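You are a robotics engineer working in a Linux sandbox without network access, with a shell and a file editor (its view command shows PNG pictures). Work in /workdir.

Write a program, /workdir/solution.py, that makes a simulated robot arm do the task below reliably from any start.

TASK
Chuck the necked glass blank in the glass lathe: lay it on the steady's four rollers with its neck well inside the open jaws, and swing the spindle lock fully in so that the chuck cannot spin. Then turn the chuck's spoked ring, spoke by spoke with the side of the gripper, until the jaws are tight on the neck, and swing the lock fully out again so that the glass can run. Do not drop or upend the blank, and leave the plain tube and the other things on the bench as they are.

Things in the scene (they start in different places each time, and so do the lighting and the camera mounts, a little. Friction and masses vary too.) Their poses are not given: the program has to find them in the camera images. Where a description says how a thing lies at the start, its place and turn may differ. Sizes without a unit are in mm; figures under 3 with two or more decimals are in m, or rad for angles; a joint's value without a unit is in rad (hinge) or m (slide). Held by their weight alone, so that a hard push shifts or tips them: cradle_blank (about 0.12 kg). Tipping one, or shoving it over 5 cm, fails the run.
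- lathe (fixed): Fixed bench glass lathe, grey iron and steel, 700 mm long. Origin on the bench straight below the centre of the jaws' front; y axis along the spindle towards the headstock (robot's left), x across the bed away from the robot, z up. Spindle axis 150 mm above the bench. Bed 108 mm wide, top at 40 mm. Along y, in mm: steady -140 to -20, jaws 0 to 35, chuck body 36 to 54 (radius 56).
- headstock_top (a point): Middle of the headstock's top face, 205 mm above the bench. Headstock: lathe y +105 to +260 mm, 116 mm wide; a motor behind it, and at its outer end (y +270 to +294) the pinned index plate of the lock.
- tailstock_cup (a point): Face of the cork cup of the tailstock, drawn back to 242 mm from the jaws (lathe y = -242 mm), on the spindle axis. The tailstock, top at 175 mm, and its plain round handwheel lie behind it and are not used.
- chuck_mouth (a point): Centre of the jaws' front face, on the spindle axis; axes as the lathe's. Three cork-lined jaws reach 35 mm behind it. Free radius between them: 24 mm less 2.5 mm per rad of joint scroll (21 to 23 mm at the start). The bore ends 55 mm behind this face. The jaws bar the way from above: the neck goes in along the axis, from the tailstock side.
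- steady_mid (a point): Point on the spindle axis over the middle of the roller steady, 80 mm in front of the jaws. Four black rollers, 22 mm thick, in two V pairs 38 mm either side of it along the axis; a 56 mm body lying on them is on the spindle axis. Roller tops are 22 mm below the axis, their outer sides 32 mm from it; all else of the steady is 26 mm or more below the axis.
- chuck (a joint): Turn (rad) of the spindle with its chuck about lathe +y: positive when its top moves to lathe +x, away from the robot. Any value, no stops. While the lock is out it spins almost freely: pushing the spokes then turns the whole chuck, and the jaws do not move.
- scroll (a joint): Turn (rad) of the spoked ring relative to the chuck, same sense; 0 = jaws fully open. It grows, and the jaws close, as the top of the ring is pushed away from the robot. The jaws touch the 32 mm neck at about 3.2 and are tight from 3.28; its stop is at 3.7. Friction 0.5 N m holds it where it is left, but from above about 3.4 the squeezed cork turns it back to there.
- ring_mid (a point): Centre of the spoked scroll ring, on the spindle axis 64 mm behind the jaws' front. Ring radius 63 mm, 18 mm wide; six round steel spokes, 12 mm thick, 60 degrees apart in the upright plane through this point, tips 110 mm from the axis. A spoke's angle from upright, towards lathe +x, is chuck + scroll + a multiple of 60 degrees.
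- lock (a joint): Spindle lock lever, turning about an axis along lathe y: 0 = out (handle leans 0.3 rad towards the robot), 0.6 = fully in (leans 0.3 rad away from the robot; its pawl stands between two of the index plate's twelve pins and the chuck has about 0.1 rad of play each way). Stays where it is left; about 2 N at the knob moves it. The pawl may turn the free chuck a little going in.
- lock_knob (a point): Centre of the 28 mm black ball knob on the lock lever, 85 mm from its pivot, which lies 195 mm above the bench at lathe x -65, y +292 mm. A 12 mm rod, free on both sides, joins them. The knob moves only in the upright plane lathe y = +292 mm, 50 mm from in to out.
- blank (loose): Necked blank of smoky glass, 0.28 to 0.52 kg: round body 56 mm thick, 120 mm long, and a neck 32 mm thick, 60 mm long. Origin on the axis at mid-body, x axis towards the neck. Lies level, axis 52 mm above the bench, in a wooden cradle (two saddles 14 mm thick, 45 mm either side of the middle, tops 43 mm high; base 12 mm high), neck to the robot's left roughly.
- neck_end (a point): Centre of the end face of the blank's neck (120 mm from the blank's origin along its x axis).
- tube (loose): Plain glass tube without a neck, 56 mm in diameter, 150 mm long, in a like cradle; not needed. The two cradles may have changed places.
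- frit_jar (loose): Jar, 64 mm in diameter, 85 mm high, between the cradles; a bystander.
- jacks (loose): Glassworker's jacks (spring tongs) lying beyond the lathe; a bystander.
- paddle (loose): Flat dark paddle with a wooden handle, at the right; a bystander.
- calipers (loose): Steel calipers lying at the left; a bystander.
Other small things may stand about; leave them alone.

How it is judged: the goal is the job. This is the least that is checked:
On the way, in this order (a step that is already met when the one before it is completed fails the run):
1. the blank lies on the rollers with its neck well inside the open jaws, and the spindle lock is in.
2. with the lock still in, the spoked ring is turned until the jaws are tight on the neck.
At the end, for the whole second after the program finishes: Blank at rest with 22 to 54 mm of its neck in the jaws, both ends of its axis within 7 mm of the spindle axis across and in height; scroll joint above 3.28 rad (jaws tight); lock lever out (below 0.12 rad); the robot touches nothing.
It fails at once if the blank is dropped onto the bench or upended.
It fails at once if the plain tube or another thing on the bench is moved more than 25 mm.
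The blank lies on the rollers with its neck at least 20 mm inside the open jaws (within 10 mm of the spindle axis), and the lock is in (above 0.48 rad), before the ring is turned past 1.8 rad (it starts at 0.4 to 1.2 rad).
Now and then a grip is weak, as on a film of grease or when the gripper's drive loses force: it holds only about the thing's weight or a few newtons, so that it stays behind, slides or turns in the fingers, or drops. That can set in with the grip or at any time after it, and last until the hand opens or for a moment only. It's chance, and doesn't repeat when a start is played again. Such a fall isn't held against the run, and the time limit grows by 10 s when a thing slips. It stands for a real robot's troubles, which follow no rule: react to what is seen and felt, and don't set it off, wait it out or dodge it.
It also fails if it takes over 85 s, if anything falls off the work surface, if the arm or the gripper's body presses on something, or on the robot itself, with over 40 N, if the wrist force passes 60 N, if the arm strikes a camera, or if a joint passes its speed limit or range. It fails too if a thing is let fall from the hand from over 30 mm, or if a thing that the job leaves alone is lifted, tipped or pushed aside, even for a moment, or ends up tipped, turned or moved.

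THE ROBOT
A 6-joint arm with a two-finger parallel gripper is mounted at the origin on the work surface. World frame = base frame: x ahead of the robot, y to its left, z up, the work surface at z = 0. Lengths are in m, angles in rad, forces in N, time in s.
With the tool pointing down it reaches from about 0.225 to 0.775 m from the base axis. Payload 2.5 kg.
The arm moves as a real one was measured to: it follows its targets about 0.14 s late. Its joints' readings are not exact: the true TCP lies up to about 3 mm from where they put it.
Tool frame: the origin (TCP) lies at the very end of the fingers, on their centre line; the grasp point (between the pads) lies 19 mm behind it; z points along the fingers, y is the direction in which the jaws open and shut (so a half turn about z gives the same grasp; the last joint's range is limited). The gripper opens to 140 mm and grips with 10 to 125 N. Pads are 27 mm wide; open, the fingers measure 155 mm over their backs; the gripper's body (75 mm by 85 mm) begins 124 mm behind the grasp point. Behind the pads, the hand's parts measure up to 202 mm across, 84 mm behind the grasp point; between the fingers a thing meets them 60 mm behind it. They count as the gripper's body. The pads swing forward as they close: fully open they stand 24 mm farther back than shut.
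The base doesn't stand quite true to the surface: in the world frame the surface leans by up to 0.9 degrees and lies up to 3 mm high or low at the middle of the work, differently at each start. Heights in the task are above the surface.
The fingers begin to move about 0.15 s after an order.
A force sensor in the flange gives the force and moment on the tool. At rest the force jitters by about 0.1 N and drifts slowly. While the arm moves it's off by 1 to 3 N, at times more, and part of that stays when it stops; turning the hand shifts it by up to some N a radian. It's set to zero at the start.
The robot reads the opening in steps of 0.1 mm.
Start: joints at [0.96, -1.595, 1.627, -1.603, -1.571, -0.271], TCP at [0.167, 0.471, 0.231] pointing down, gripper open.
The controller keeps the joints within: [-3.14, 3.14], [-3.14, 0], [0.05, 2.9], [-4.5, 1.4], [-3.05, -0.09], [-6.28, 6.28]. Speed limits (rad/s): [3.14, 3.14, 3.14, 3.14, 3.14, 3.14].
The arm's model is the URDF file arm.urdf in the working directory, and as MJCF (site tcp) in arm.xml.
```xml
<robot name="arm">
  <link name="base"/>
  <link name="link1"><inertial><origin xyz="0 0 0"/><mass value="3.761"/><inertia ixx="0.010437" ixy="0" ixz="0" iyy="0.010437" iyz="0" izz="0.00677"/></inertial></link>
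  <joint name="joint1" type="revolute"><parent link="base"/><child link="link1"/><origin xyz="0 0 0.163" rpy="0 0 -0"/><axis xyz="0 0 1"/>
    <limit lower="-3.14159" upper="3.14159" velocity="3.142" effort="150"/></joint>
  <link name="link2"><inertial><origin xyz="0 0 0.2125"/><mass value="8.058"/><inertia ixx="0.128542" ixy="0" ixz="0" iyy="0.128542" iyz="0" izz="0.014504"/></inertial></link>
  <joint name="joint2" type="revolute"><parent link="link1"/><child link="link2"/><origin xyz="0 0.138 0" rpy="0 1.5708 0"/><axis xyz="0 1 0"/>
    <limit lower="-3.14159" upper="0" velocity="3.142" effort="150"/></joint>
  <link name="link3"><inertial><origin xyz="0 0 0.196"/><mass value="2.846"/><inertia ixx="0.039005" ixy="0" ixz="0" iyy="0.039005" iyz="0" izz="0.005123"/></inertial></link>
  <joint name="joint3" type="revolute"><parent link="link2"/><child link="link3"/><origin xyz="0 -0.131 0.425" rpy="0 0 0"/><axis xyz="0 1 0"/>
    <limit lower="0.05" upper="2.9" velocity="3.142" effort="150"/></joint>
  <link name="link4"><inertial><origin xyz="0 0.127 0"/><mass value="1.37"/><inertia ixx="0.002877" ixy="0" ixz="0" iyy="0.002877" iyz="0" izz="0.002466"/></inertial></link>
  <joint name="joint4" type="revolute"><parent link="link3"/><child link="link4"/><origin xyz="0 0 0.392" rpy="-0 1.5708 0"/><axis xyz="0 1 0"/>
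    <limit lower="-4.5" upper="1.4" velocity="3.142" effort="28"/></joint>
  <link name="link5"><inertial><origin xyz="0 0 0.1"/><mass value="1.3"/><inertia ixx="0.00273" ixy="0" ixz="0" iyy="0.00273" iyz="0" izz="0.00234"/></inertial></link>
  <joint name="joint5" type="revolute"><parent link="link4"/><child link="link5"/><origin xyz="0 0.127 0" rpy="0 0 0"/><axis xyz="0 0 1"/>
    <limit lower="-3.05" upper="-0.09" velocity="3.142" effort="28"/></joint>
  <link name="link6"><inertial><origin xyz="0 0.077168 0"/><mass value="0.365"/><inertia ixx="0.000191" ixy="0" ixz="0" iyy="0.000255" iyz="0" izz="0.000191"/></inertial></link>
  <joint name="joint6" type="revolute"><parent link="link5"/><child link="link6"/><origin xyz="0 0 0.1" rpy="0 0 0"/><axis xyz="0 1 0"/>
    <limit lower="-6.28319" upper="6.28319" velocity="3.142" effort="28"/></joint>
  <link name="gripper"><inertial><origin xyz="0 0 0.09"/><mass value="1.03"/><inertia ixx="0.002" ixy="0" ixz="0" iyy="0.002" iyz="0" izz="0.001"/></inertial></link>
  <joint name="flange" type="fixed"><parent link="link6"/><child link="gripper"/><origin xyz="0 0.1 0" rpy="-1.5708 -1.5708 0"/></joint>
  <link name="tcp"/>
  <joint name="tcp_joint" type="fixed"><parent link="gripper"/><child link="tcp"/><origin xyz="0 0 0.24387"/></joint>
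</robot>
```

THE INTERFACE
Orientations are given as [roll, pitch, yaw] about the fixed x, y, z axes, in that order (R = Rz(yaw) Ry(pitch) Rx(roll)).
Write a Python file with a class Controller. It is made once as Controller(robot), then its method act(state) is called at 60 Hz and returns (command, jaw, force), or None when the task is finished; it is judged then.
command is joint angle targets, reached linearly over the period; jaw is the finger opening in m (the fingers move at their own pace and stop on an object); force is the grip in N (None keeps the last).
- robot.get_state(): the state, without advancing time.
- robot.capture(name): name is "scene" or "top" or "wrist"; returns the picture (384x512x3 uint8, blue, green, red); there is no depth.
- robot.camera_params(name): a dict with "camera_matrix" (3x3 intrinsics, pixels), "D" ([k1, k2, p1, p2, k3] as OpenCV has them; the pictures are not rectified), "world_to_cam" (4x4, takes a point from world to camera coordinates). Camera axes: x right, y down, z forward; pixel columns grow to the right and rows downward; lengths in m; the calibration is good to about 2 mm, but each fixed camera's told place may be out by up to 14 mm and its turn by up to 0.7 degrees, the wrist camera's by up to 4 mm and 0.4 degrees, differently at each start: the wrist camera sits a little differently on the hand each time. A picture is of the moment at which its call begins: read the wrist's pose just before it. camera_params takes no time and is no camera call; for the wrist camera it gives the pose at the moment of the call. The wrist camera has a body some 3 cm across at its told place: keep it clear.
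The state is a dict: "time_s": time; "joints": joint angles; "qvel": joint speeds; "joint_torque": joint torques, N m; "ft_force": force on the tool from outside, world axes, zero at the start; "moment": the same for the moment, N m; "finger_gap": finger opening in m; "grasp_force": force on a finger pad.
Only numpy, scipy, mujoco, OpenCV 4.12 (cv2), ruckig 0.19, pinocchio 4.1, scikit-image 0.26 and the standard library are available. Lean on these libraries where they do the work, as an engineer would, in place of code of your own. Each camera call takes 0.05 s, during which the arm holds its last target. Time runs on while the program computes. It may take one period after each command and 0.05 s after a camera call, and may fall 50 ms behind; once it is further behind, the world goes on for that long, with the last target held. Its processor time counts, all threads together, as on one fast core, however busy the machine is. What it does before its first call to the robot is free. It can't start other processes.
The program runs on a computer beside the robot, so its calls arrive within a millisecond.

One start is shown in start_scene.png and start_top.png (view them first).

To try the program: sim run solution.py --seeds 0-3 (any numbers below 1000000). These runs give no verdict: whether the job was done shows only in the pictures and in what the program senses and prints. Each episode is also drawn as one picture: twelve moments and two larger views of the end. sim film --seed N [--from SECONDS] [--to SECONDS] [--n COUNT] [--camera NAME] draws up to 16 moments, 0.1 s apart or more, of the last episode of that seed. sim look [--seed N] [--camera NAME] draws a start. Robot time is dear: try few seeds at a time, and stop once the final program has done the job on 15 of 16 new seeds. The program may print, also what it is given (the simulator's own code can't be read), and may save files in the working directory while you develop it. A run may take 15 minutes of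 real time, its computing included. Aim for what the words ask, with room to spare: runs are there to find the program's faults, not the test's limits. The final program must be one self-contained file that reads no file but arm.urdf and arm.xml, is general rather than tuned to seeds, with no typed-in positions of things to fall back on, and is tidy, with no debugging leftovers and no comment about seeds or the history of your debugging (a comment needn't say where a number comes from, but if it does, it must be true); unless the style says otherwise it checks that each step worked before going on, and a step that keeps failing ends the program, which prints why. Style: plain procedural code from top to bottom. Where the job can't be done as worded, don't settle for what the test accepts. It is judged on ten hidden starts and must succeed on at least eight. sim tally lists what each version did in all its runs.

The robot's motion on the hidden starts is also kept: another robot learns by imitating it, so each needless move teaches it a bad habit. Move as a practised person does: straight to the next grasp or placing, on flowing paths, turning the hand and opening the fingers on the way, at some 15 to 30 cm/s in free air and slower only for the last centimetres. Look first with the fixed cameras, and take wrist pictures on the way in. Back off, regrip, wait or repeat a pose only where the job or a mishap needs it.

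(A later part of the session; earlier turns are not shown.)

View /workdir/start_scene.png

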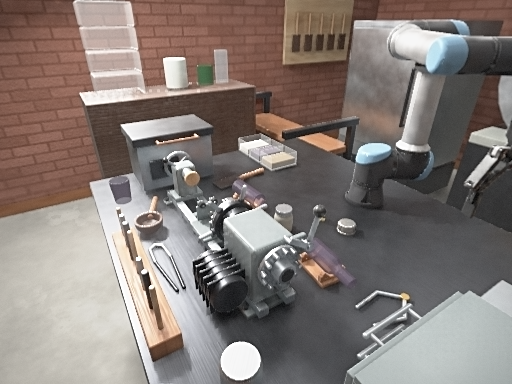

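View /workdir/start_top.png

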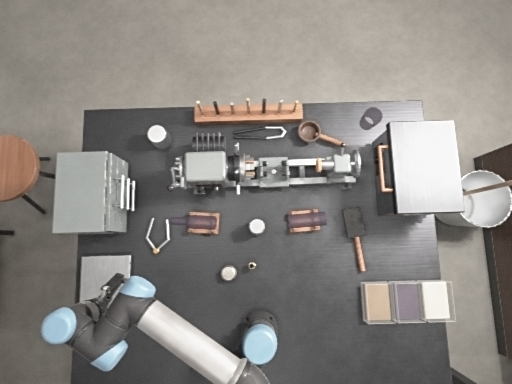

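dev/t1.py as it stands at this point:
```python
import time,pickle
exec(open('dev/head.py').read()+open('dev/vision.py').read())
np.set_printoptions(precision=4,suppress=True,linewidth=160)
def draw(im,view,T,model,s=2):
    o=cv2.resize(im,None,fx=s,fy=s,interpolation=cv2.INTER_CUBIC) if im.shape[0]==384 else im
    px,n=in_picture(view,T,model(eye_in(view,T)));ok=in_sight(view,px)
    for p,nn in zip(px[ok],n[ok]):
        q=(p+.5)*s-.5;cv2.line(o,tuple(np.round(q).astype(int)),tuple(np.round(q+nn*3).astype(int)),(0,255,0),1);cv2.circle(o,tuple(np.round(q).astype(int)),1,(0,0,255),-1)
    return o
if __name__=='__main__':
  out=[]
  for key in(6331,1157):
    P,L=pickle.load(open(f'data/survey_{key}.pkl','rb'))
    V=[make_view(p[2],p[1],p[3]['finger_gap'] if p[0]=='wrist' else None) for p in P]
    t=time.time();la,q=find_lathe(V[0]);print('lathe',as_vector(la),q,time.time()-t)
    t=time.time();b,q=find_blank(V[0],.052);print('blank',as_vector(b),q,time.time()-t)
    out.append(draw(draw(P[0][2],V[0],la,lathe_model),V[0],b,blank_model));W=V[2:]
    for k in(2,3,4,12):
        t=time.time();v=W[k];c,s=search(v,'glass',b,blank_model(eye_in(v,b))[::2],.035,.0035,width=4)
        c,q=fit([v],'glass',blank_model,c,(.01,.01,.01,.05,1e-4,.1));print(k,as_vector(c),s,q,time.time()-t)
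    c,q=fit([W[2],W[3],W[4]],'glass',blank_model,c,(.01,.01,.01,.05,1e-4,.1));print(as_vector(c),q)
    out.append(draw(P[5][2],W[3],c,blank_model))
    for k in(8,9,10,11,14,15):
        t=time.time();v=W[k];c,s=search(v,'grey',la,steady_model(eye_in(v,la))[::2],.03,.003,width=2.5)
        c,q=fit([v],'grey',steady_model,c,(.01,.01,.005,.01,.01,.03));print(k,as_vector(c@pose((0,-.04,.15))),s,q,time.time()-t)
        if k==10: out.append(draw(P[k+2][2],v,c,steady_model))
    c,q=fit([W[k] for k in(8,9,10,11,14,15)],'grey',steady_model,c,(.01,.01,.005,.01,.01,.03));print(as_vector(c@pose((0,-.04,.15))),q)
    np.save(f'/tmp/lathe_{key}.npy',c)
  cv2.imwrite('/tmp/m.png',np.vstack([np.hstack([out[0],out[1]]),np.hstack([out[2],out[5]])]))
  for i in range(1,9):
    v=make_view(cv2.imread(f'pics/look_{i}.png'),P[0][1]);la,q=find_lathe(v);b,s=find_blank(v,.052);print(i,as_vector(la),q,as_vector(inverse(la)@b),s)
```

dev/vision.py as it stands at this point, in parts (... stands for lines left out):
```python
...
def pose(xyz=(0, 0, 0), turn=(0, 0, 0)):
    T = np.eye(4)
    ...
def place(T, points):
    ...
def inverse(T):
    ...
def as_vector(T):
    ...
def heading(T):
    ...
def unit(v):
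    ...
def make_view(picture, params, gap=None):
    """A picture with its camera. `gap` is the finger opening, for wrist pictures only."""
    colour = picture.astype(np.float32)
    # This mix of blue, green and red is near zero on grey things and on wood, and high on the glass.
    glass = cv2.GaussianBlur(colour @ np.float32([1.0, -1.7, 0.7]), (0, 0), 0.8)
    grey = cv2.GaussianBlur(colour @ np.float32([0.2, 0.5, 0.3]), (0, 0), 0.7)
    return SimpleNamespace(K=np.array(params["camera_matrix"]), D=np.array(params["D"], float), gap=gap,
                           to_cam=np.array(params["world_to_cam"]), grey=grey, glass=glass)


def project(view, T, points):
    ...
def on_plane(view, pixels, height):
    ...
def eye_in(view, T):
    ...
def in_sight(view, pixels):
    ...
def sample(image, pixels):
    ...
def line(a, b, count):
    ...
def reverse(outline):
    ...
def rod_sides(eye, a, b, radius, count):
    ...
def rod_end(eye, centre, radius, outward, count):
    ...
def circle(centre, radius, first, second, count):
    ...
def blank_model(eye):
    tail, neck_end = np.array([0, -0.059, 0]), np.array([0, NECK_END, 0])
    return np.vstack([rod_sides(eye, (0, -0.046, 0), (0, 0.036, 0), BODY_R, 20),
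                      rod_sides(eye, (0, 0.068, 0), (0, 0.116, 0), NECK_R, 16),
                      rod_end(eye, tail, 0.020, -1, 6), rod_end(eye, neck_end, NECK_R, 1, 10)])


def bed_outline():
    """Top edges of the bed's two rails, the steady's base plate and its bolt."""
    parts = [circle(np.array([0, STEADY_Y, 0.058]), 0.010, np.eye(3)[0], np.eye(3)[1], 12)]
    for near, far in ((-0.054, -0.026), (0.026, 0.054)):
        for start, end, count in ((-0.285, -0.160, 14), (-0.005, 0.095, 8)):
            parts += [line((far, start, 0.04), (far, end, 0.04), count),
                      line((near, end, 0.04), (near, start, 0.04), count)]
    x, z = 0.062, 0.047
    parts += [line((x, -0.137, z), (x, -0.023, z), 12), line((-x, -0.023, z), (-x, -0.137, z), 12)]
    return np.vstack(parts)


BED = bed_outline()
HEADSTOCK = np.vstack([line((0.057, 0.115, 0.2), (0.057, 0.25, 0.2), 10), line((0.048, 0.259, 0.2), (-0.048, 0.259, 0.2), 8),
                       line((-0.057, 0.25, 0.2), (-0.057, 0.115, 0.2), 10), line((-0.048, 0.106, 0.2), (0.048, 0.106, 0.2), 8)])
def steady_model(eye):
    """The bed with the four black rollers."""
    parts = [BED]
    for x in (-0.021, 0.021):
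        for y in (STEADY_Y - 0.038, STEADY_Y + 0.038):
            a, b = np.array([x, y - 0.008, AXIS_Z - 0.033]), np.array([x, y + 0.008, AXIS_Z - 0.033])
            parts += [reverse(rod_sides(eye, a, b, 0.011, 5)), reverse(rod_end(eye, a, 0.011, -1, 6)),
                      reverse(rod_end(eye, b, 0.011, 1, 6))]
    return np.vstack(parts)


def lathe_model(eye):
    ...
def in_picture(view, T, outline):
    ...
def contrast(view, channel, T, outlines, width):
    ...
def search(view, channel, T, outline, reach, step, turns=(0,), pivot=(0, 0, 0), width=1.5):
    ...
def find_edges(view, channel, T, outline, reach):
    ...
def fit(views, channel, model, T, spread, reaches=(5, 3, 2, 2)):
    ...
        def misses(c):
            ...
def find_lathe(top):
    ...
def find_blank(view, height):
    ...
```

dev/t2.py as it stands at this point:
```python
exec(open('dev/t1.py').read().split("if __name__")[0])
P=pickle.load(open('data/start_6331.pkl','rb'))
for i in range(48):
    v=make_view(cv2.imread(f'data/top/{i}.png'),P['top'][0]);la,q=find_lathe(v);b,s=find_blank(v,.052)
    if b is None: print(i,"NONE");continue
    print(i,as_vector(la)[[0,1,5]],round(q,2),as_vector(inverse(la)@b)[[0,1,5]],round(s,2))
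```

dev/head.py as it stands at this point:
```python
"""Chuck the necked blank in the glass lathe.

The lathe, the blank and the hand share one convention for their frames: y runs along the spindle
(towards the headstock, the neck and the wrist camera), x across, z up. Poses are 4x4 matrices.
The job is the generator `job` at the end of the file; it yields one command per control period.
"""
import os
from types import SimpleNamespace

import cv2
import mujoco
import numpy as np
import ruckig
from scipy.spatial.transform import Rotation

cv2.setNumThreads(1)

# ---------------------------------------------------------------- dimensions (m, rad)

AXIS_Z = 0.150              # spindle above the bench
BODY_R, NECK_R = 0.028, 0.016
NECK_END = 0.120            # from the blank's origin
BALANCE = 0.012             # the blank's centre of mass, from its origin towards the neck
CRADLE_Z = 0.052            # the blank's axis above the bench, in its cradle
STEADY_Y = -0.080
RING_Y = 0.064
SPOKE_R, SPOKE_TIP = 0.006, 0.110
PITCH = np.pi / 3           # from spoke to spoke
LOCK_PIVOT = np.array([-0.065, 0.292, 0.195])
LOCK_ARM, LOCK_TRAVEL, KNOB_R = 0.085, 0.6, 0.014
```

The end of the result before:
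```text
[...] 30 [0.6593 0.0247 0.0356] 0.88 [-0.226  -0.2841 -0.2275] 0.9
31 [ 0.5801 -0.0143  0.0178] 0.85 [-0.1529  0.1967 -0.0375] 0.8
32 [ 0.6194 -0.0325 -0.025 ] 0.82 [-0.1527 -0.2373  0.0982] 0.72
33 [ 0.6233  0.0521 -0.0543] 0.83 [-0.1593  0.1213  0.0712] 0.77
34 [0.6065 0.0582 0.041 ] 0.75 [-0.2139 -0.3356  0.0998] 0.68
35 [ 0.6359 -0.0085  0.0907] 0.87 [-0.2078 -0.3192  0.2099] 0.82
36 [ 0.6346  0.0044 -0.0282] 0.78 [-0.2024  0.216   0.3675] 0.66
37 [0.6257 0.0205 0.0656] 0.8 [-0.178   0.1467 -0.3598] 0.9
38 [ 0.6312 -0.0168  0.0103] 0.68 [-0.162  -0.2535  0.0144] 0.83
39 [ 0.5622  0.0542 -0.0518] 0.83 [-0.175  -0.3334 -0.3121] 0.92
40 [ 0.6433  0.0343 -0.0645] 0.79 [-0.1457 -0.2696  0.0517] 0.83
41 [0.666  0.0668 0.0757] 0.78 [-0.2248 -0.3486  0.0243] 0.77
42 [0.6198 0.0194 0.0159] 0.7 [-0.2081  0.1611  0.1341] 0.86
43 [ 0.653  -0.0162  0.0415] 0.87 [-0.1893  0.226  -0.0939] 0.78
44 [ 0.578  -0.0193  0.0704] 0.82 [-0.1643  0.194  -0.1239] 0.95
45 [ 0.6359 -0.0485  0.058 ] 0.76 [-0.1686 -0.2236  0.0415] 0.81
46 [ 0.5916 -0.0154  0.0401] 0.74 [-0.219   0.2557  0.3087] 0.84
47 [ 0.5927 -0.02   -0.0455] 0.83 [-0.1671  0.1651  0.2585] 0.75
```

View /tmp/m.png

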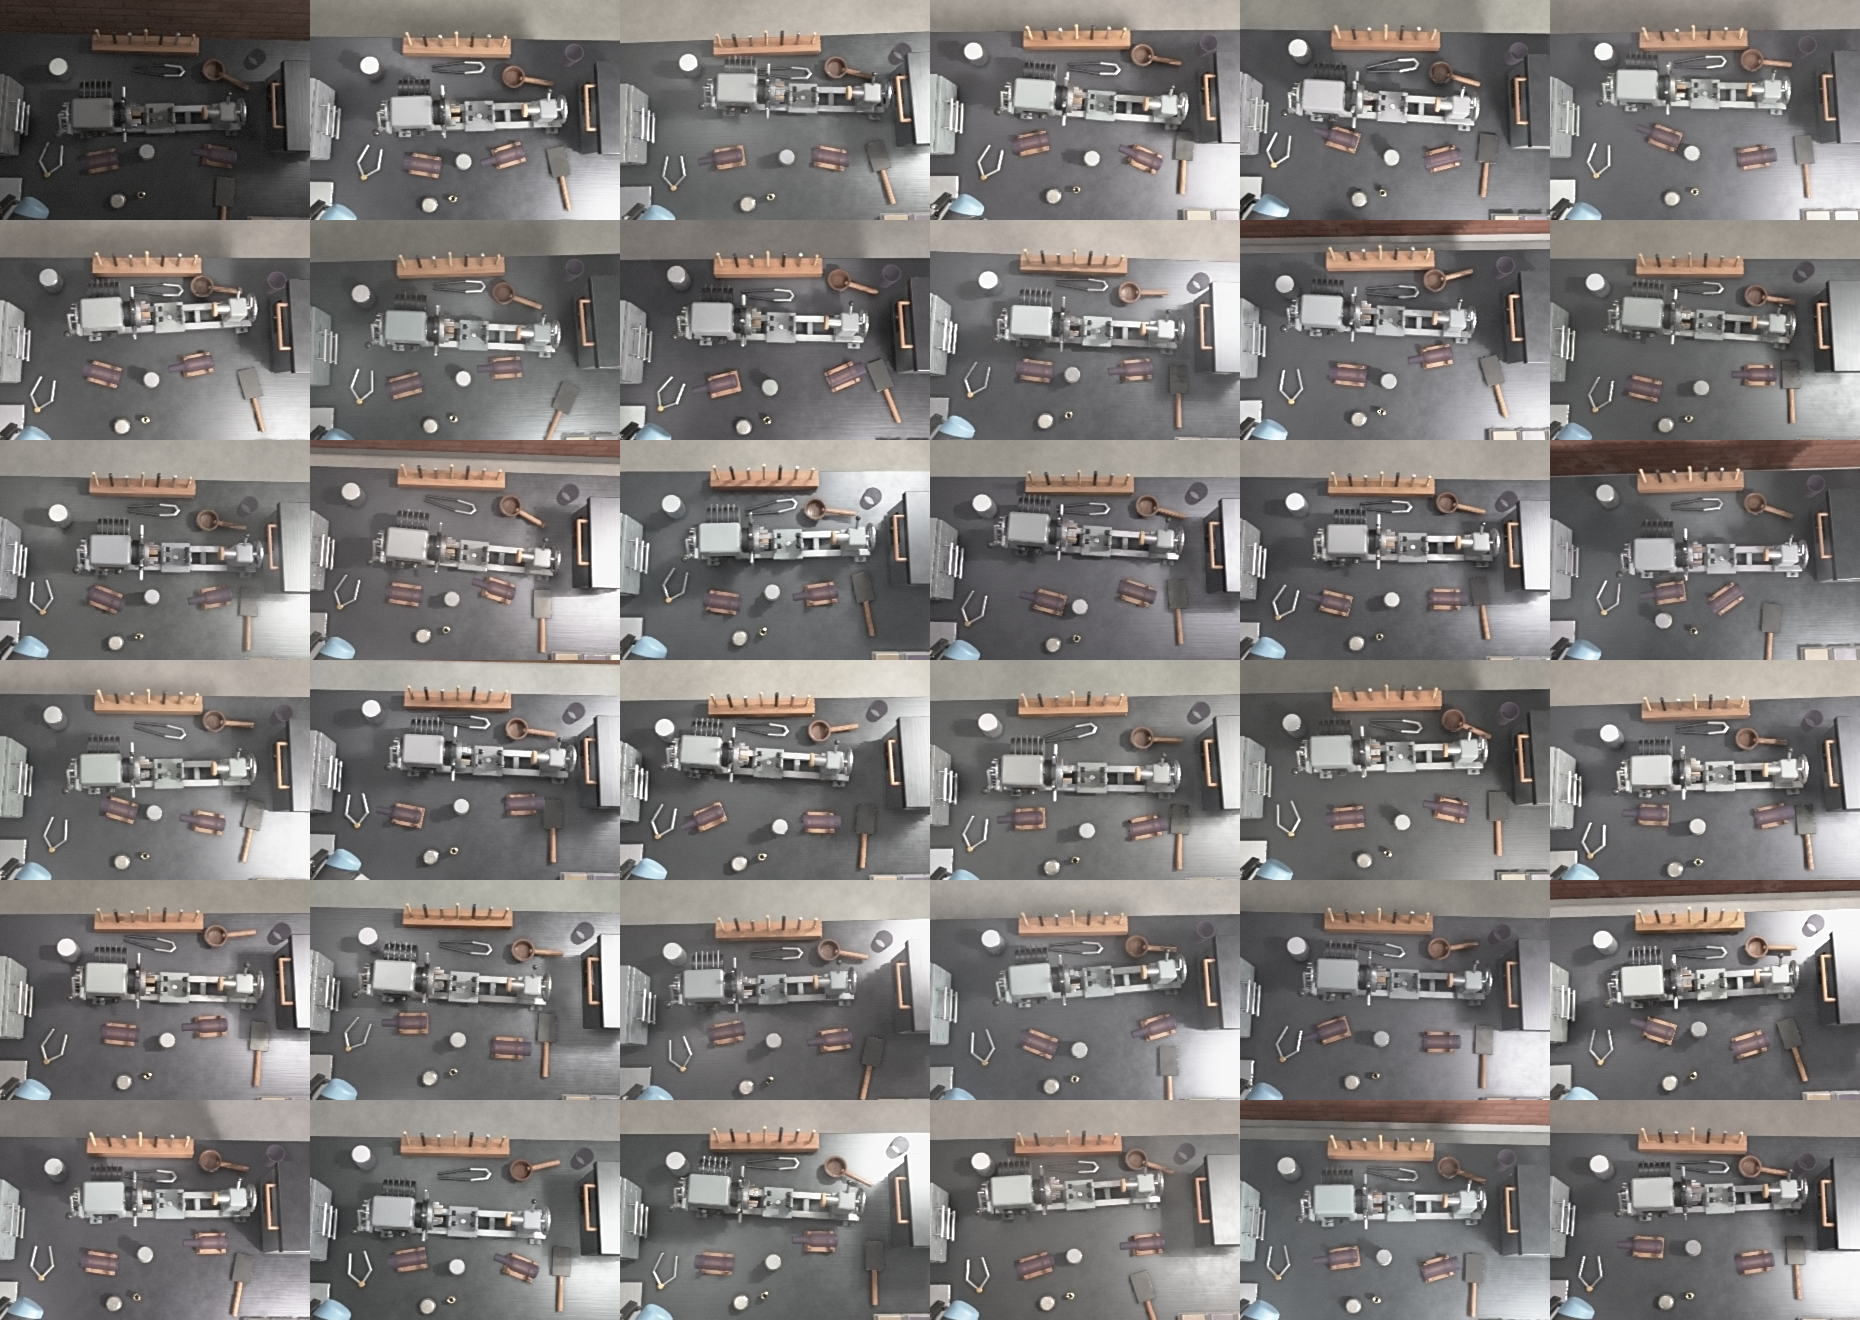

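```bash
cd /workdir; python3 - <<'E'
s=open('dev/vision.py').read()
s=s.replace("colour = picture.astype(np.float32)\n","colour = picture.astype(np.float32) * np.float32(max(1.0, 125 / picture[::4, ::4].mean()))\n")
s=s.replace("np.array([0, -0.059, 0])","np.array([0, -0.0595, 0])").replace("BODY_R, 20)","0.0274, 20)").replace("NECK_R, 16)","0.0155, 16)").replace("neck_end, NECK_R, 1","neck_end, 0.0155, 1")
s=s.replace("STEADY_Y, 0.058]","STEADY_Y, 0.060]").replace("((-0.054, -0.026), (0.026, 0.054))","((-0.0537, -0.0265), (0.0265, 0.0537))").replace(", 0.04)",", 0.039)").replace("0.062, 0.047","0.0625, 0.051")
s=s.replace("(STEADY_Y - 0.038, STEADY_Y + 0.038)","(STEADY_Y - 0.0385, STEADY_Y + 0.0385)").replace("0.011,","0.0105,")
s+='''def spoke_outline(eye, angle):
    """One spoke: its two sides, its round tip and the two sides of its dark collar."""
    centre, out = np.array([0, RING_Y, AXIS_Z]), np.array([np.sin(angle), 0, np.cos(angle)])
    tip = centre + (SPOKE_TIP - SPOKE_R) * out
    side = unit(np.cross(out, eye - tip))
    cap = circle(tip, SPOKE_R, side, unit(np.cross(eye - tip, side)), 12)[1:6]
    return np.vstack([rod_sides(eye, centre + 0.076 * out, tip, SPOKE_R, 5), cap])


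def find_spokes(view, lathe):
    """The spokes' angle from upright (0 to 60 degrees), and its score."""
    eye = eye_in(view, lathe)
    angles = np.radians(np.arange(-120, 120, 2))
    outlines = np.array([spoke_outline(eye, angle) for angle in angles])
    best = (0, 0)
    for shift in np.arange(-0.003, 0.0031, 0.0015):
        parts = contrast(view, "grey", lathe @ pose((0, shift, 0)), outlines.reshape(-1, 5, 6), 1.5).reshape(-1, 3)
        scores = (abs(parts) @ [1, 1, 2] / 4).reshape(4, -1).sum(0)
        if scores.max() > best[1]:
            best = (angles[scores.argmax()] % PITCH, scores.max())
            find_spokes.scores = scores
    return best


'''
open('dev/vision.py','w').write(s)
E
cat > dev/t3.py <<'E'
exec(open('dev/t1.py').read().split("if __name__")[0])
out=[]
for key in(6331,1157):
    P,L=pickle.load(open(f'data/survey_{key}.pkl','rb'));W=[make_view(p[2],p[1],p[3]['finger_gap']) for p in P[2:]]
    la,q=fit([W[k] for k in(8,9,10,11,14,15)],'grey',steady_model,np.load(f'/tmp/lathe_{key}.npy'),(.01,.01,.005,.01,.01,.03));print(q)
    for k in(7,8,9,10,13):
        t=time.time();a,s=find_spokes(W[k],la);print(k,np.degrees(a),s,time.time()-t,np.round(find_spokes.scores,1))
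        if k in(7,8):out.append(draw(P[k+2][2],W[k],la,lambda e:np.vstack([spoke_outline(e,a+i*PITCH) for i in range(-2,2)]),4)[(500 if k==7 else 0):][:500,550:1550])
cv2.imwrite('/tmp/m.png',np.vstack([np.hstack(out[:2]),np.hstack(out[2:])]))
E
python3 dev/t3.py; python3 dev/t2.py | awk '{print $1,$NF}' | tr '\n' ';'
```

View /tmp/m.png

```text
0.7192429022082019
7 53.999999999999986 1.9931371122598647 0.03564143180847168 [1.2 1.  0.6 0.6 0.5 0.3 0.5 0.5 0.5 0.6 0.5 0.3 0.4 0.9 0.6 0.8 0.7 0.9 0.6 0.6 0.7 0.7 0.7 0.9 1.1 1.2 1.5 2.  1.8 1.5]
8 55.99999999999999 3.2016087785363196 0.039635419845581055 [2.3 2.  1.8 1.5 1.3 1.1 1.1 1.3 1.2 1.1 0.9 1.1 1.1 0.9 1.1 1.2 1.2 1.1 1.3 1.2 1.3 1.4 1.5 1.5 1.5 2.1 2.1 2.9 3.2 2.5]
9 53.999999999999986 2.2238629456609487 0.040114402770996094 [1.7 1.4 1.3 0.9 1.1 1.  1.  1.  0.7 0.6 0.7 0.8 0.9 0.9 0.9 0.9 0.8 0.9 0.8 0.7 0.7 1.  0.9 0.8 1.  1.7 1.9 2.2 2.2 1.8]
10 53.999999999999986 2.237630896270275 0.03888106346130371 [1.6 1.1 1.  0.6 0.8 0.8 1.  0.6 0.7 1.2 1.  1.2 0.9 0.7 0.7 0.5 0.7 0.7 0.8 0.9 0.9 0.9 0.6 0.9 1.2 1.2 1.2 2.2 2.1 1.5]
13 55.99999999999999 2.24236758723855 0.0319523811340332 [1.6 1.5 1.6 1.4 1.3 1.3 1.6 1.5 1.3 1.4 1.4 1.5 1.3 1.2 1.6 1.3 1.1 1.  0.7 0.9 1.  0.9 1.  1.4 1.7 1.4 1.6 2.1 2.2 1.8]
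0.7679611650485437
7 41.99999999999999 2.300888776779175 0.03597068786621094 [1.2 1.1 1.1 1.2 1.2 1.2 1.1 1.2 1.3 1.2 1.1 1.2 1.4 1.5 1.3 1.5 1.6 1.9 2.  2.  1.7 2.3 2.  1.7 1.7 1.6 1.3 1.4 1.4 1.3]
8 43.999999999999986 2.758564879000187 0.0361027717590332 [0.6 0.4 0.5 0.6 0.6 0.6 0.6 0.5 0.4 0.5 0.5 0.7 0.9 0.9 1.1 1.  1.1 0.9 1.3 1.4 2.  2.4 2.8 1.8 1.6 1.1 0.8 0.6 0.7 0.8]
9 35.999999999999986 0.1793890416622162 0.03835129737854004 [0.1 0.1 0.1 0.1 0.  0.1 0.  0.  0.  0.  0.  0.  0.  0.  0.1 0.  0.1 0.1 0.2 0.1 0.  0.  0.  0.  0.  0.  0.1 0.  0.1 0. ]
10 41.99999999999999 0.9941580742597581 0.0321502685546875 [0.5 0.3 0.3 0.3 0.3 0.2 0.2 0.1 0.1 0.1 0.1 0.1 0.1 0.2 0.4 0.4 0.4 0.2 0.4 0.5 0.6 1.  1.  0.5 0.2 0.1 0.3 0.3 0.5 0.4]
13 31.999999999999993 1.9083942621946335 0.03785300254821777 [1.3 1.2 1.3 1.2 1.4 1.1 1.3 1.3 1.2 1.4 1.3 1.2 1.2 1.3 1.5 1.6 1.9 1.9 1.6 1.5 1.5 1.3 1.1 1.2 0.9 1.2 1.  1.1 1.1 1.1]
0 0.78;1 0.97;2 0.81;3 0.94;4 0.88;5 0.92;6 0.85;7 0.85;8 0.88;9 0.91;10 0.78;11 0.89;12 0.89;13 0.7;14 0.97;15 0.8;16 0.76;17 0.87;18 0.93;19 0.86;20 0.75;21 0.72;22 0.79;23 0.68;24 0.8;25 0.81;26 0.86;27 0.79;28 0.92;29 0.86;30 0.91;31 0.8;32 0.72;33 0.78;34 0.69;35 0.82;36 0.74;37 0.93;38 0.84;39 0.92;40 0.87;41 0.77;42 0.86;43 0.8;44 0.96;45 0.87;46 0.85;47 0.84;
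```

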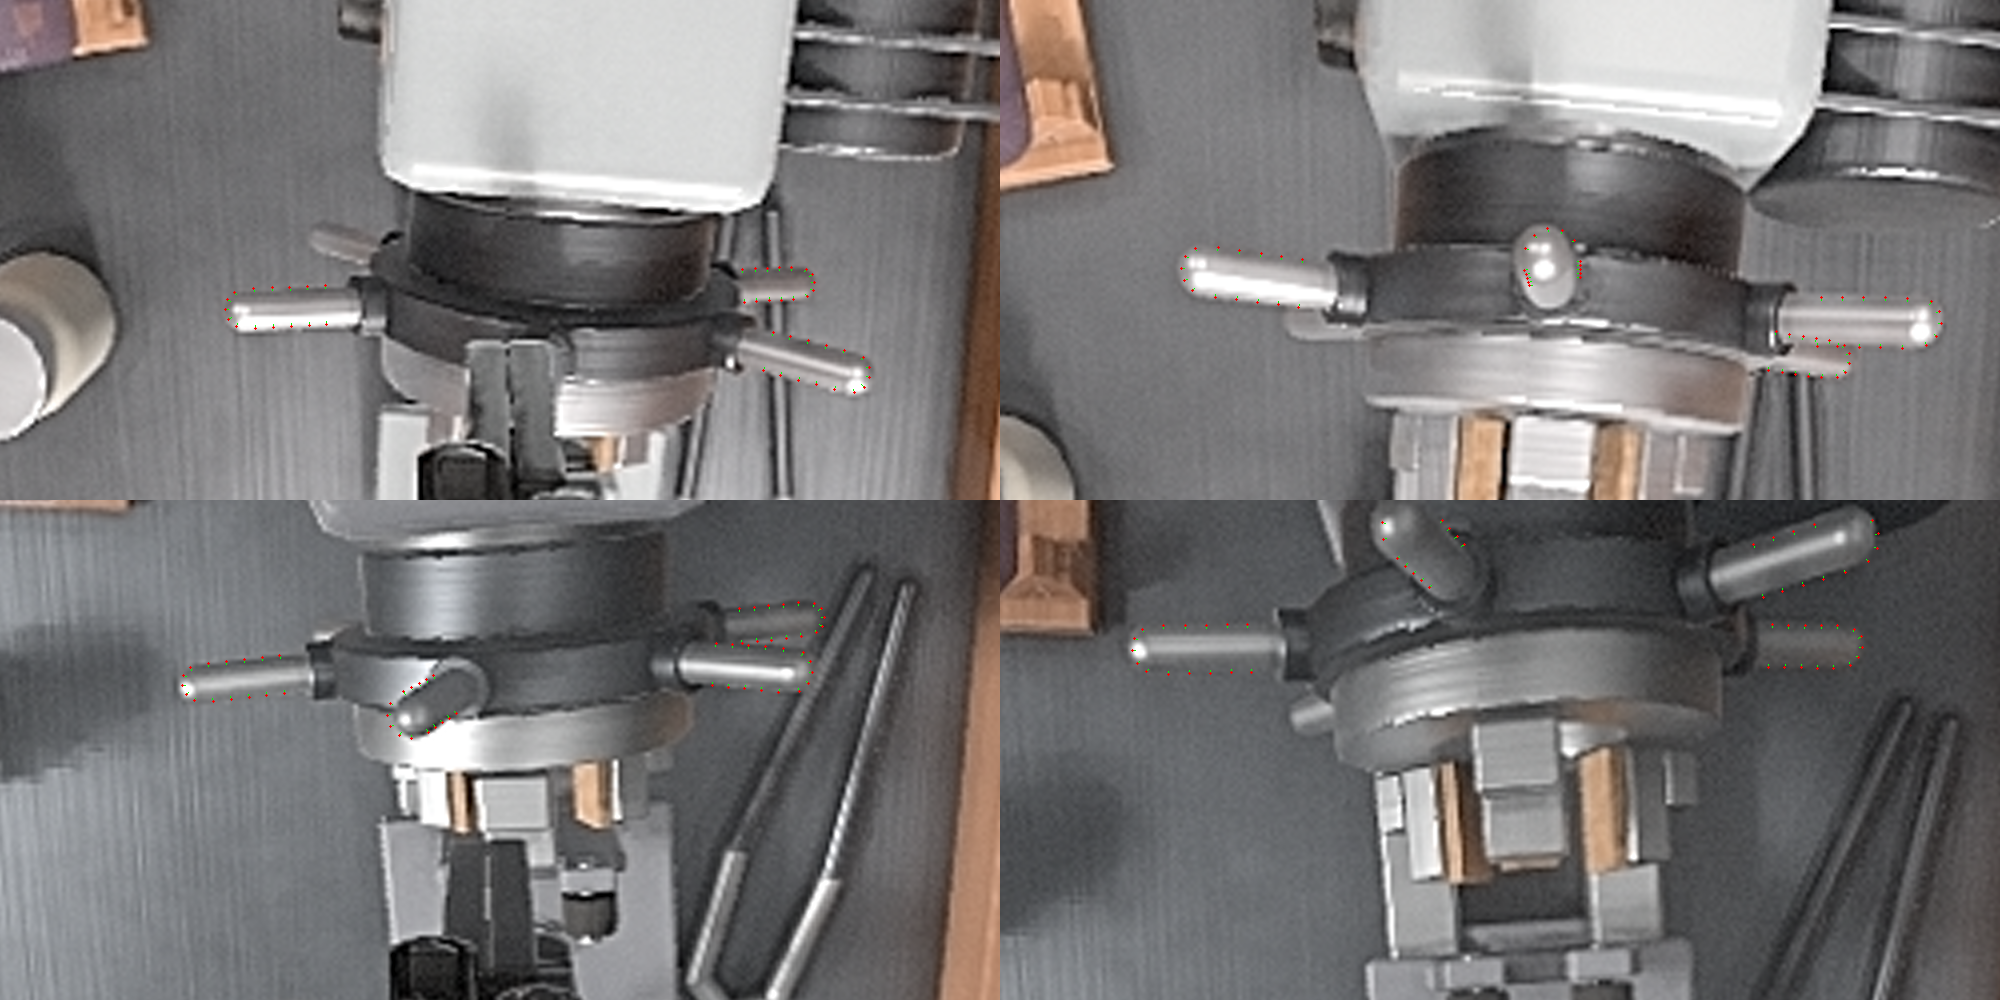

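```bash
cd /workdir; python3 - <<'E'
s=open('dev/vision.py').read()
s=s[:s.index('def spoke_outline')]+'''def spoke_outline(eye, angle):
    """One spoke, five points a part: its two sides, its round tip, its foot and its dark collar's two sides."""
    centre, out = np.array([0, RING_Y, AXIS_Z]), np.array([np.sin(angle), 0, np.cos(angle)])
    tip, foot = centre + (SPOKE_TIP - SPOKE_R) * out, centre + 0.0735 * out
    side = unit(np.cross(out, eye - tip))
    return np.vstack([rod_sides(eye, foot + 0.003 * out, tip, SPOKE_R, 5),
                      circle(tip, SPOKE_R, side, unit(np.cross(eye - tip, side)), 12)[1:6],
                      circle(foot, SPOKE_R, -side, np.cross(side, out), 16)[2:7],
                      reverse(rod_sides(eye, foot - 0.007 * out, foot, 0.009, 5))])


def spoke_scores(view, lathe):
    """How well a picture shows the spokes at each of SPOKE_ANGLES."""
    eye = eye_in(view, lathe)
    parts = np.array([spoke_outline(eye, angle + k * PITCH) for k in range(-2, 2) for angle in SPOKE_ANGLES])
    scores = []
    for shift in (-0.003, -0.0015, 0, 0.0015, 0.003):
        part = contrast(view, "grey", lathe @ pose((0, shift, 0)), parts.reshape(-1, 5, 6), 1.5).reshape(-1, 6)
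        part[:, :3] = abs(part[:, :3])      # bare steel may be lighter or darker than what is behind it
        scores.append((part @ [1, 1, 2, 2, 1, 1] / 8).reshape(4, -1).sum(0))
    return np.max(scores, axis=0)


'''
open('dev/vision.py','w').write(s)
s=open('dev/head.py').read().replace("LOCK_PIVOT","SPOKE_ANGLES = np.radians(np.arange(0, 60, 2))\nLOCK_PIVOT")
open('dev/head.py','w').write(s)
s=open('dev/t3.py').read().replace("a,s=find_spokes(W[k],la)","sc=spoke_scores(W[k],la);a=SPOKE_ANGLES[sc.argmax()];s=sc.max()").replace("find_spokes.scores","sc")
open('dev/t3.py','w').write(s)
E
python3 dev/t3.py
cat > dev/motion.py <<'E'
# ---------------------------------------------------------------- moving the arm
# The hand's commanded pose is a sum of straight, jerk-limited legs. A leg that starts before the
# last one has ended rounds the corner between them, or corrects the aim on the way.

DT = 1 / 60
FAST, CARRY = 0.28, 0.22    # m/s with the hand empty and with the blank
TOOL_IN_HAND = np.array([[0, 1, 0], [1, 0, 0], [0, 0, -1.0]])
FLANGE_TO_TIP = 0.244
ARM = mujoco.MjModel.from_xml_path("arm.xml")
ARM_DATA = mujoco.MjData(ARM)


class Failure(Exception):
    """A step kept failing; the message says why."""


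def hand_at(joints):
    ARM_DATA.qpos[:] = joints
    mujoco.mj_kinematics(ARM, ARM_DATA)
    T = pose(ARM_DATA.site_xpos[0])
    T[:3, :3] = ARM_DATA.site_xmat[0].reshape(3, 3) @ TOOL_IN_HAND.T
    return T


def joints_for(T, joints):
    J = np.zeros((6, 6))
    for _ in range(3):
        now = hand_at(joints)
        mujoco.mj_comPos(ARM, ARM_DATA)
        mujoco.mj_jacSite(ARM, ARM_DATA, J[:3], J[3:], 0)
        error = np.r_[T[:3, 3] - now[:3, 3], cv2.Rodrigues(T[:3, :3] @ now[:3, :3].T)[0].ravel()]
        joints = joints + np.linalg.solve(J.T @ J + 1e-4 * np.eye(6), J.T @ error)
    return np.clip(joints, *ARM.jnt_range.T)


def make_rig(robot):
    state = robot.get_state()
    joints = np.array(state["joints"])
    return SimpleNamespace(robot=robot, state=state, joints=joints, goal=as_vector(hand_at(joints)), legs=[],
                           jaw=state["finger_gap"], wrench=np.zeros(6), tare=np.zeros(6))


def hand(rig):
    return hand_at(rig.state["joints"])


def look(rig, camera):
    gap = rig.robot.get_state()["finger_gap"] if camera == "wrist" else None
    at = hand_at(rig.robot.get_state()["joints"])
    params = rig.robot.camera_params(camera)
    view = make_view(rig.robot.capture(camera), params, gap)
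    view.hand = at
    return view


def tick(rig):
    """Command one period of the running legs and take in the new state."""
    target = rig.goal.copy()
    for leg in rig.legs:
        leg.time += DT
        target -= leg.shift * (1 - leg.profile.at_time(min(leg.time, leg.profile.duration))[0][0])
    rig.legs = [leg for leg in rig.legs if leg.time < leg.profile.duration]
    joints = joints_for(pose(target[:3], target[3:]), rig.joints)
    rig.joints = rig.joints + np.clip(joints - rig.joints, -2.2 * DT, 2.2 * DT)
    rig.state = yield rig.joints, rig.jaw, GRIP_FORCE
    rig.wrench += 0.5 * (np.r_[rig.state["ft_force"], rig.state["moment"]] - rig.wrench)


def time_left(rig):
    return max((leg.profile.duration - leg.time for leg in rig.legs), default=0)


def head_for(rig, T, speed, seconds=None):
    """Start a leg to pose T, taking at least `seconds`."""
    shift = as_vector(T) - rig.goal
    length = max(np.linalg.norm(shift[:3]), 0.2 * np.linalg.norm(shift[3:]), 1e-4)
    request = ruckig.InputParameter(1)
    request.current_position, request.target_position = [0.0], [1.0]
    request.max_velocity, request.max_acceleration, request.max_jerk = [speed / length], [0.9 / length], [7 / length]
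    if seconds:
        request.minimum_duration = seconds
    profile = ruckig.Trajectory(1)
    ruckig.Ruckig(1).calculate(request, profile)
    rig.legs.append(SimpleNamespace(shift=shift, profile=profile, time=0.0))
    rig.goal = rig.goal + shift


def halt(rig):
    """Drop the legs and stay where the hand really is, since it trails its targets."""
    rig.legs, rig.goal = [], as_vector(hand(rig))


def follow(rig, left=0.0, until=None):
    """Go on until `left` seconds of the legs remain (or have passed after them, if negative).

    Halts and returns True as soon as `until` holds.
    """
    for _ in range(round((time_left(rig) - left) / DT)):
        yield from tick(rig)
        if until and until():
            halt(rig)
            return True
    return False


def move(rig, T, speed, left=0.0, until=None):
    head_for(rig, T, speed)
    return (yield from follow(rig, left, until))


def tare(rig):
    rig.tare = rig.wrench.copy()


def felt(rig, frame):
    """Force on the fingertips since the last tare, along a frame's axes, with the hand upright.

    The level parts come from the moment, which the arm's own motion disturbs less than the force.
    """
    wrench = rig.wrench - rig.tare
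    return np.array([-wrench[4] / FLANGE_TO_TIP, wrench[3] / FLANGE_TO_TIP, wrench[2]]) @ frame[:3, :3]


E
cat > dev/job.py <<'E'
# ---------------------------------------------------------------- the job
GRIP_FORCE = 60
OPEN = 0.078
GRIP_DEPTH = 0.019
FINGER = 0.008


def lean_for(lathe, grip):
    x, y, _ = place(inverse(lathe), grip[:3, 3])
    bulk = SPOKE_TIP if abs(y - RING_Y) < 0.05 else 0.07 if y > 0 else 0.055
    return -np.clip((bulk + 0.085 + x) / 0.09, 0, 0.38) * np.sign(grip[:3, 0] @ lathe[:3, 0])


def grasp_pose(lathe, blank, back=0.0):
    grip = pose(place(blank, (0, BALANCE, 0)), (0, 0, heading(blank)))
    return grip @ pose(turn=(0, lean_for(lathe, grip), 0)) @ pose((0, 0, back - GRIP_DEPTH))


def job(rig):
    top = look(rig, "top")
    lathe, q = find_lathe(top)
    blank, s = find_blank(top, CRADLE_Z)
    print('top', as_vector(lathe), q, as_vector(blank), s)
    rig.jaw = OPEN
    rough = blank
    yield from move(rig, grasp_pose(lathe, blank, 0.125), FAST, 0.45)
    views = [look(rig, "wrist")]
    blank, s = search(views[0], "glass", blank, blank_model(eye_in(views[0], blank))[::2], 0.035, 0.0035, width=4)
    spread = (0.01, 0.01, 0.004, 0.003, 1e-4, 0.1)
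    blank, q = fit(views, "glass", blank_model, blank, spread)
    print('b1', as_vector(blank), s, q)
    lathe = pose((blank - rough)[:3, 3] * [1, 1, 0]) @ lathe
    head_for(rig, grasp_pose(lathe, blank, 0.125), FAST)
    yield from follow(rig, 0.25)
    yield from move(rig, grasp_pose(lathe, blank, 0.02), 0.18, 0.5)
    views.append(look(rig, "wrist"))
    blank, q = fit(views, "glass", blank_model, blank, spread)
    print('b2', as_vector(blank), q)
    head_for(rig, grasp_pose(lathe, blank, 0.02), FAST)
    yield from follow(rig, 0.22)
    yield from move(rig, grasp_pose(lathe, blank), 0.07, 0.05)
    rig.jaw = 0.0
    for _ in range(70):
        yield from tick(rig)
        if rig.state["grasp_force"] > 0.6 * GRIP_FORCE:
            break
    print('grip', rig.state['time_s'], rig.state['finger_gap'], rig.state['grasp_force'])
    hold = inverse(hand(rig)) @ blank
    hold = pose(hold[:3, 3])
    print('hold', as_vector(hold))
    picked = blank

    x, y, _ = place(inverse(lathe), blank[:3, 3])
    entry = -0.138
    at = lambda x, y, z: lathe @ pose((x, y, z)) @ inverse(hold)
    up = grasp_pose(lathe, blank, 0.10)
    yield from move(rig, up, CARRY, 0.35)
    if y > entry:
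        yield from move(rig, at(min(x, -0.19), -0.08, 0.18), CARRY, 0.35)
    else:
        yield from move(rig, at(min(x, -0.14), (y + entry) / 2, 0.18), CARRY, 0.35)
    views = []
    head_for(rig, at(0, entry, 0.185), 0.15)
    spread = (0.01, 0.01, 0.005, 0.008, 0.008, 0.03)
    for left in (0.8, 0.4):
        yield from follow(rig, left)
        v = look(rig, "wrist")
        views.append(v)
        if len(views) == 1:
            lathe, s = search(v, "grey", lathe, steady_model(eye_in(v, lathe))[::2], 0.018, 0.003, width=2.5)
        lathe, q = fit(views, "grey", steady_model, lathe, spread)
        b, q2 = fit([v], "glass", blank_model, v.hand @ hold, (0.005, 0.005, 0.005, 0.003, 1e-4, 0.02))
        hold = inverse(v.hand) @ b
        print('lathe', as_vector(lathe @ pose((0, -.08, .15))), s, q, 'hold', as_vector(hold), q2)
        head_for(rig, at(0, entry, 0.185), FAST)
    yield from follow(rig, 0.1)
    tare(rig)
    hit = yield from move(rig, at(0, entry, AXIS_Z + 0.003), 0.06, 0.0, lambda: felt(rig, lathe)[2] > 6)
    print('down', rig.state['time_s'], hit)
    look(rig, "wrist")
    tare(rig)
    hit = yield from move(rig, at(0, STEADY_Y, AXIS_Z + 0.003), 0.05, 0.0, lambda: felt(rig, lathe)[1] < -6)
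    print('in', rig.state['time_s'], hit)
    if hit:
        raise Failure("blocked")
    tare(rig)
    hit = yield from move(rig, at(0, STEADY_Y, AXIS_Z - 0.005), 0.01, -0.2, lambda: felt(rig, lathe)[2] > 3)
    print('set', rig.state['time_s'], hit, as_vector(inverse(lathe) @ hand(rig) @ hold))
    rig.jaw = OPEN
    while rig.state['finger_gap'] < 0.066:
        yield from tick(rig)
    lathe = pose(-hold[0, 3] * lathe[:3, 0]) @ lathe
    to = lambda x, y, z: lathe @ pose((x, y, z))
    yield from move(rig, to(0, -0.06, 0.29), FAST, 0.45)
    look(rig, "wrist")
    rig.jaw = 0.0
    knob = lambda a: LOCK_PIVOT + LOCK_ARM * np.array([np.sin(a - 0.3), 0, np.cos(a - 0.3)])
    off = KNOB_R + FINGER
    x0, y, z = knob(0)
    x1 = knob(0.6)[0]
    yield from move(rig, to(x0 - off - 0.02, y - 0.04, 0.29), FAST, 0.35)
    yield from move(rig, to(x0 - off - 0.012, y, z - 0.012), 0.15, 0.1)
    look(rig, "wrist")
    tare(rig)
    yield from move(rig, to(x1 - off - 0.012, y, z - 0.012), 0.06, 0.15, lambda: felt(rig, lathe)[0] < -10)
    hit = yield from move(rig, to(x1 - off + 0.008, y, z - 0.012), 0.015, -0.2, lambda: felt(rig, lathe)[0] < -6)
    print('lock', rig.state['time_s'], hit, place(inverse(lathe), hand(rig)[:3, 3]) + [off - x1, 0, 0])
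    look(rig, "wrist"); look(rig, "scene")
    yield from move(rig, to(x1 - off - 0.02, y - 0.02, 0.285), 0.15, 0.25)
    yield from move(rig, to(-0.07, RING_Y, 0.28), FAST, 0.4)
    sc = spoke_scores(look(rig, "wrist"), lathe)
    print(np.round(sc, 1))
    yield from follow(rig, 0.1)
    sc2 = spoke_scores(look(rig, "wrist"), lathe)
    print(np.round(sc2, 1))
    a = SPOKE_ANGLES[(sc + sc2).argmax()]
    a = (a + 0.55) % PITCH - 0.55
    h = 0.079
    def finger(a):
        return (0.104 * np.sin(a) - SPOKE_R if a < 0 else (h * np.sin(a) - SPOKE_R) / np.cos(a)) - FINGER
    end = 0.6
    for n in range(5):
        x = finger(a)
        yield from move(rig, to(x - 0.014, RING_Y, 0.275), FAST, 0.2)
        yield from move(rig, to(x - 0.012, RING_Y, AXIS_Z + h), 0.15, 0.0)
        tare(rig)
        print('stroke', rig.state['time_s'], a, x)
        hit = yield from move(rig, to(finger(end), RING_Y, AXIS_Z + h), 0.04, -0.1, lambda: felt(rig, lathe)[0] < -16)
        print('end', rig.state['time_s'], hit, place(inverse(lathe), hand(rig)[:3, 3]))
        look(rig, "wrist")
        x = place(inverse(lathe), hand(rig)[:3, 3])[0]
        yield from move(rig, to(x - 0.02, RING_Y, 0.275), 0.15, 0.2)
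        if hit:
            break
        a = end - PITCH
    yield from move(rig, to(x1 + off + 0.02, y - 0.04, 0.29), FAST, 0.35)
    yield from move(rig, to(x1 + off + 0.012, y, z - 0.012), 0.15, 0.1)
    tare(rig)
    yield from move(rig, to(x0 + off + 0.012, y, z - 0.012), 0.06, 0.15, lambda: felt(rig, lathe)[0] > 10)
    hit = yield from move(rig, to(x0 + off - 0.008, y, z - 0.012), 0.015, -0.2, lambda: felt(rig, lathe)[0] > 6)
    print('unlock', rig.state['time_s'], hit, place(inverse(lathe), hand(rig)[:3, 3]) + [-off - x0, 0, 0])
    yield from move(rig, to(x0 + off + 0.02, y, 0.32), 0.15, -0.2)


class Controller:
    def __init__(self, robot):
        self.steps = job(make_rig(robot))
        self.started = False

    def act(self, state):
        try:
            command = self.steps.send(state if self.started else None)
        except StopIteration:
            return None
        except Failure as failure:
            print("Stopped:", failure)
            return None
        self.started = True
        return command
E
cat > dev/shim.py <<'E'

import pickle
np.set_printoptions(precision=4,suppress=True,linewidth=200)
_C=Controller
class _R:
    def __init__(s,r): s.r=r;s.pics=[]
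    def get_state(s): return s.r.get_state()
    def camera_params(s,n): return s.r.camera_params(n)
    def capture(s,n):
        st=s.r.get_state();p=s.r.camera_params(n);im=s.r.capture(n);s.pics.append((n,p,im,st));return im
class Controller:
    def __init__(s,robot): s.r=_R(robot);s.c=_C(s.r);s.log=[];s.key=int(abs(np.array(robot.camera_params('top')['world_to_cam'])[0,3])*1e6)
    def act(s,st):
        c=s.c.act(st)
        if c is None:
            pickle.dump((s.r.pics,s.log),open(f'data/run_{s.key}.pkl','wb'));print('key',s.key)
        else: s.log.append((st,np.array(c[0]),c[1]))
        return c
E
cat > dev/build.sh <<'E'
cat dev/head.py dev/vision.py dev/motion.py dev/job.py > solution.py; cat solution.py dev/shim.py > dev/logged.py
E
sh dev/build.sh; sim run dev/logged.py --seeds 0
```

```text
0.7192429022082019
7 54.0 1.7911673311144112 0.07520627975463867 [1.1 0.9 0.5 0.5 0.6 0.8 0.9 0.8 0.6 0.6 0.6 0.5 0.6 0.8 0.7 0.8 0.6 0.6 0.4 0.5 0.6 0.7 0.8 0.9 1.1 1.2 1.5 1.8 1.8 1.4]
8 56.0 2.512459367513657 0.07594490051269531 [1.6 1.4 1.  0.8 1.  1.  0.9 1.  0.9 0.8 0.8 0.7 0.9 0.9 0.9 1.  0.8 0.7 0.7 0.7 0.9 1.1 1.3 1.4 1.6 1.9 2.1 2.5 2.5 2.1]
9 54.0 1.8957495370879767 0.06997823715209961 [1.3 1.2 1.  1.  0.8 0.9 0.8 0.8 0.8 0.5 0.5 0.5 0.6 0.5 0.5 0.5 0.5 0.7 0.7 0.8 0.9 0.9 1.1 0.8 0.7 1.4 1.5 1.9 1.7 1.3]
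10 56.0 1.7696300789713861 0.0676119327545166 [0.9 0.9 0.8 0.6 0.5 0.4 0.4 0.6 0.8 1.  0.6 0.8 0.6 0.6 0.4 0.4 0.5 0.6 0.6 0.5 0.8 0.8 0.6 0.6 0.6 0.7 1.  1.4 1.8 1.4]
13 56.0 1.82154443860054 0.06721258163452148 [1.5 1.6 1.4 1.3 1.2 1.2 0.9 1.1 1.1 1.2 1.2 1.1 1.  0.8 0.8 0.7 0.7 0.9 1.  1.1 0.9 0.8 0.8 1.1 1.4 1.2 1.1 1.5 1.8 1.4]
0.7679611650485437
7 46.0 2.1319281757343562 0.07529163360595703 [1.1 1.1 1.1 0.9 0.8 0.8 0.9 1.  0.8 0.9 0.7 0.6 0.8 0.9 0.9 1.1 1.2 1.5 1.4 1.5 1.6 1.9 2.  2.1 1.9 1.7 1.3 1.3 1.4 1.4]
8 44.0 2.217769928276539 0.07162857055664062 [0.5 0.5 0.4 0.4 0.6 0.7 0.7 0.7 0.6 0.4 0.4 0.3 0.4 0.5 0.6 0.7 0.6 0.7 1.2 1.2 1.7 2.1 2.2 1.5 1.4 0.9 1.  0.8 0.8 0.8]
9 10.0 0.16324085667729377 0.0665740966796875 [ 0.1  0.1  0.1  0.1  0.1  0.2  0.1  0.1  0.1  0.1  0.   0.   0.   0.   0.   0.   0.   0.   0.1  0.1  0.1  0.1  0.1  0.1  0.1  0.1  0.1  0.1 -0.1  0.1]
10 44.0 0.7671140063554049 0.06827855110168457 [0.4 0.3 0.2 0.2 0.2 0.2 0.1 0.1 0.1 0.2 0.2 0.3 0.3 0.4 0.4 0.3 0.4 0.3 0.4 0.4 0.5 0.7 0.8 0.5 0.2 0.3 0.3 0.3 0.3 0.3]
13 40.0 1.5821066349744797 0.08133220672607422 [1.2 1.1 1.1 1.  1.  0.9 0.8 0.9 0.8 1.  1.1 1.  1.  1.1 1.3 1.3 1.4 1.3 1.2 1.4 1.6 1.4 1.4 1.1 1.  1.2 1.  0.9 1.  1.1]
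seed 0: ran (42.29 s, 0.23 s of it while the program computed)
  peaks (forces smoothed over 0.04 s; joint_speed as a share of its limit): {'wrist_N': 45.94, 'joint_speed': 0.3}
  printed:
    top [ 0.6557 -0.0393 -0.      0.      0.     -0.0895] 0.7816901408450704 [0.4406 0.1562 0.052  0.     0.     0.1374] 0.779449462890625
    b1 [0.4375 0.1529 0.0524 0.     0.     0.1351] 1.0 0.6833333333333333
    b2 [ 0.4371  0.1536  0.0571 -0.0002 -0.      0.137 ] 0.7364864864864865
    grip 3.3917 0.05332800000000001 59.80770707130432
    hold [-0.     -0.012   0.0187  0.      0.      0.    ]
    lathe [ 0.6473 -0.1174  0.1523 -0.0031  0.0033 -0.0882] 0.7945479272117077 0.673469387755102 hold [ 0.0017 -0.0118  0.02   -0.0002 -0.      0.0013] 0.9130434782608695
    lathe [ 0.6475 -0.1177  0.1514 -0.0041  0.0008 -0.0834] 0.7945479272117077 0.6466431095406361 hold [ 0.0017 -0.0118  0.0199 -0.0004 -0.      0.0012] 0.7608695652173914
    down 7.6583 False
    in 9.0417 False
    set 9.2083 True [ 0.0002 -0.0809  0.1536 -0.0015 -0.0012 -0.    ]
    lock 12.8417 True [-0.0194  0.2921  0.2644]
    [0.1 0.1 0.1 0.1 0.1 0.1 0.1 0.1 0.1 0.1 0.1 0.1 0.1 0.1 0.1 0.1 0.1 0.  0.1 0.2 0.3 0.3 0.3 0.2 0.4 0.6 0.7 0.7 0.5 0.4]
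    [0.8 0.8 0.6 0.5 0.7 0.6 0.6 0.6 0.6 0.6 0.5 0.5 0.4 0.4 0.3 0.5 0.6 0.5 0.5 0.7 0.7 0.8 1.1 1.1 1.2 1.3 1.5 1.4 1.3 1. ]
    stroke 15.2917 -0.13962634015954611 -0.02847400249984678
    end 17.525 False [0.038  0.064  0.2288]
    stroke 19.1917 -0.44719755119659765 -0.05897379873608069
    end 22.1917 False [0.038  0.064  0.2289]
    stroke 23.8583 -0.44719755119659765 -0.05897379873608069
    end 26.8583 False [0.0381 0.064  0.2289]
    stroke 28.525 -0.44719755119659765 -0.05897379873608069
    end 31.525 False [0.038  0.064  0.2289]
    stroke 33.1917 -0.44719755119659765 -0.05897379873608069
    end 36.1917 False [0.038  0.064  0.2289]
    unlock 40.0417 True [-0.0031  0.2919  0.2641]
    key 6331
seed 0 drawn, picture: /workdir/pics/film_5_0.png
1 run
```

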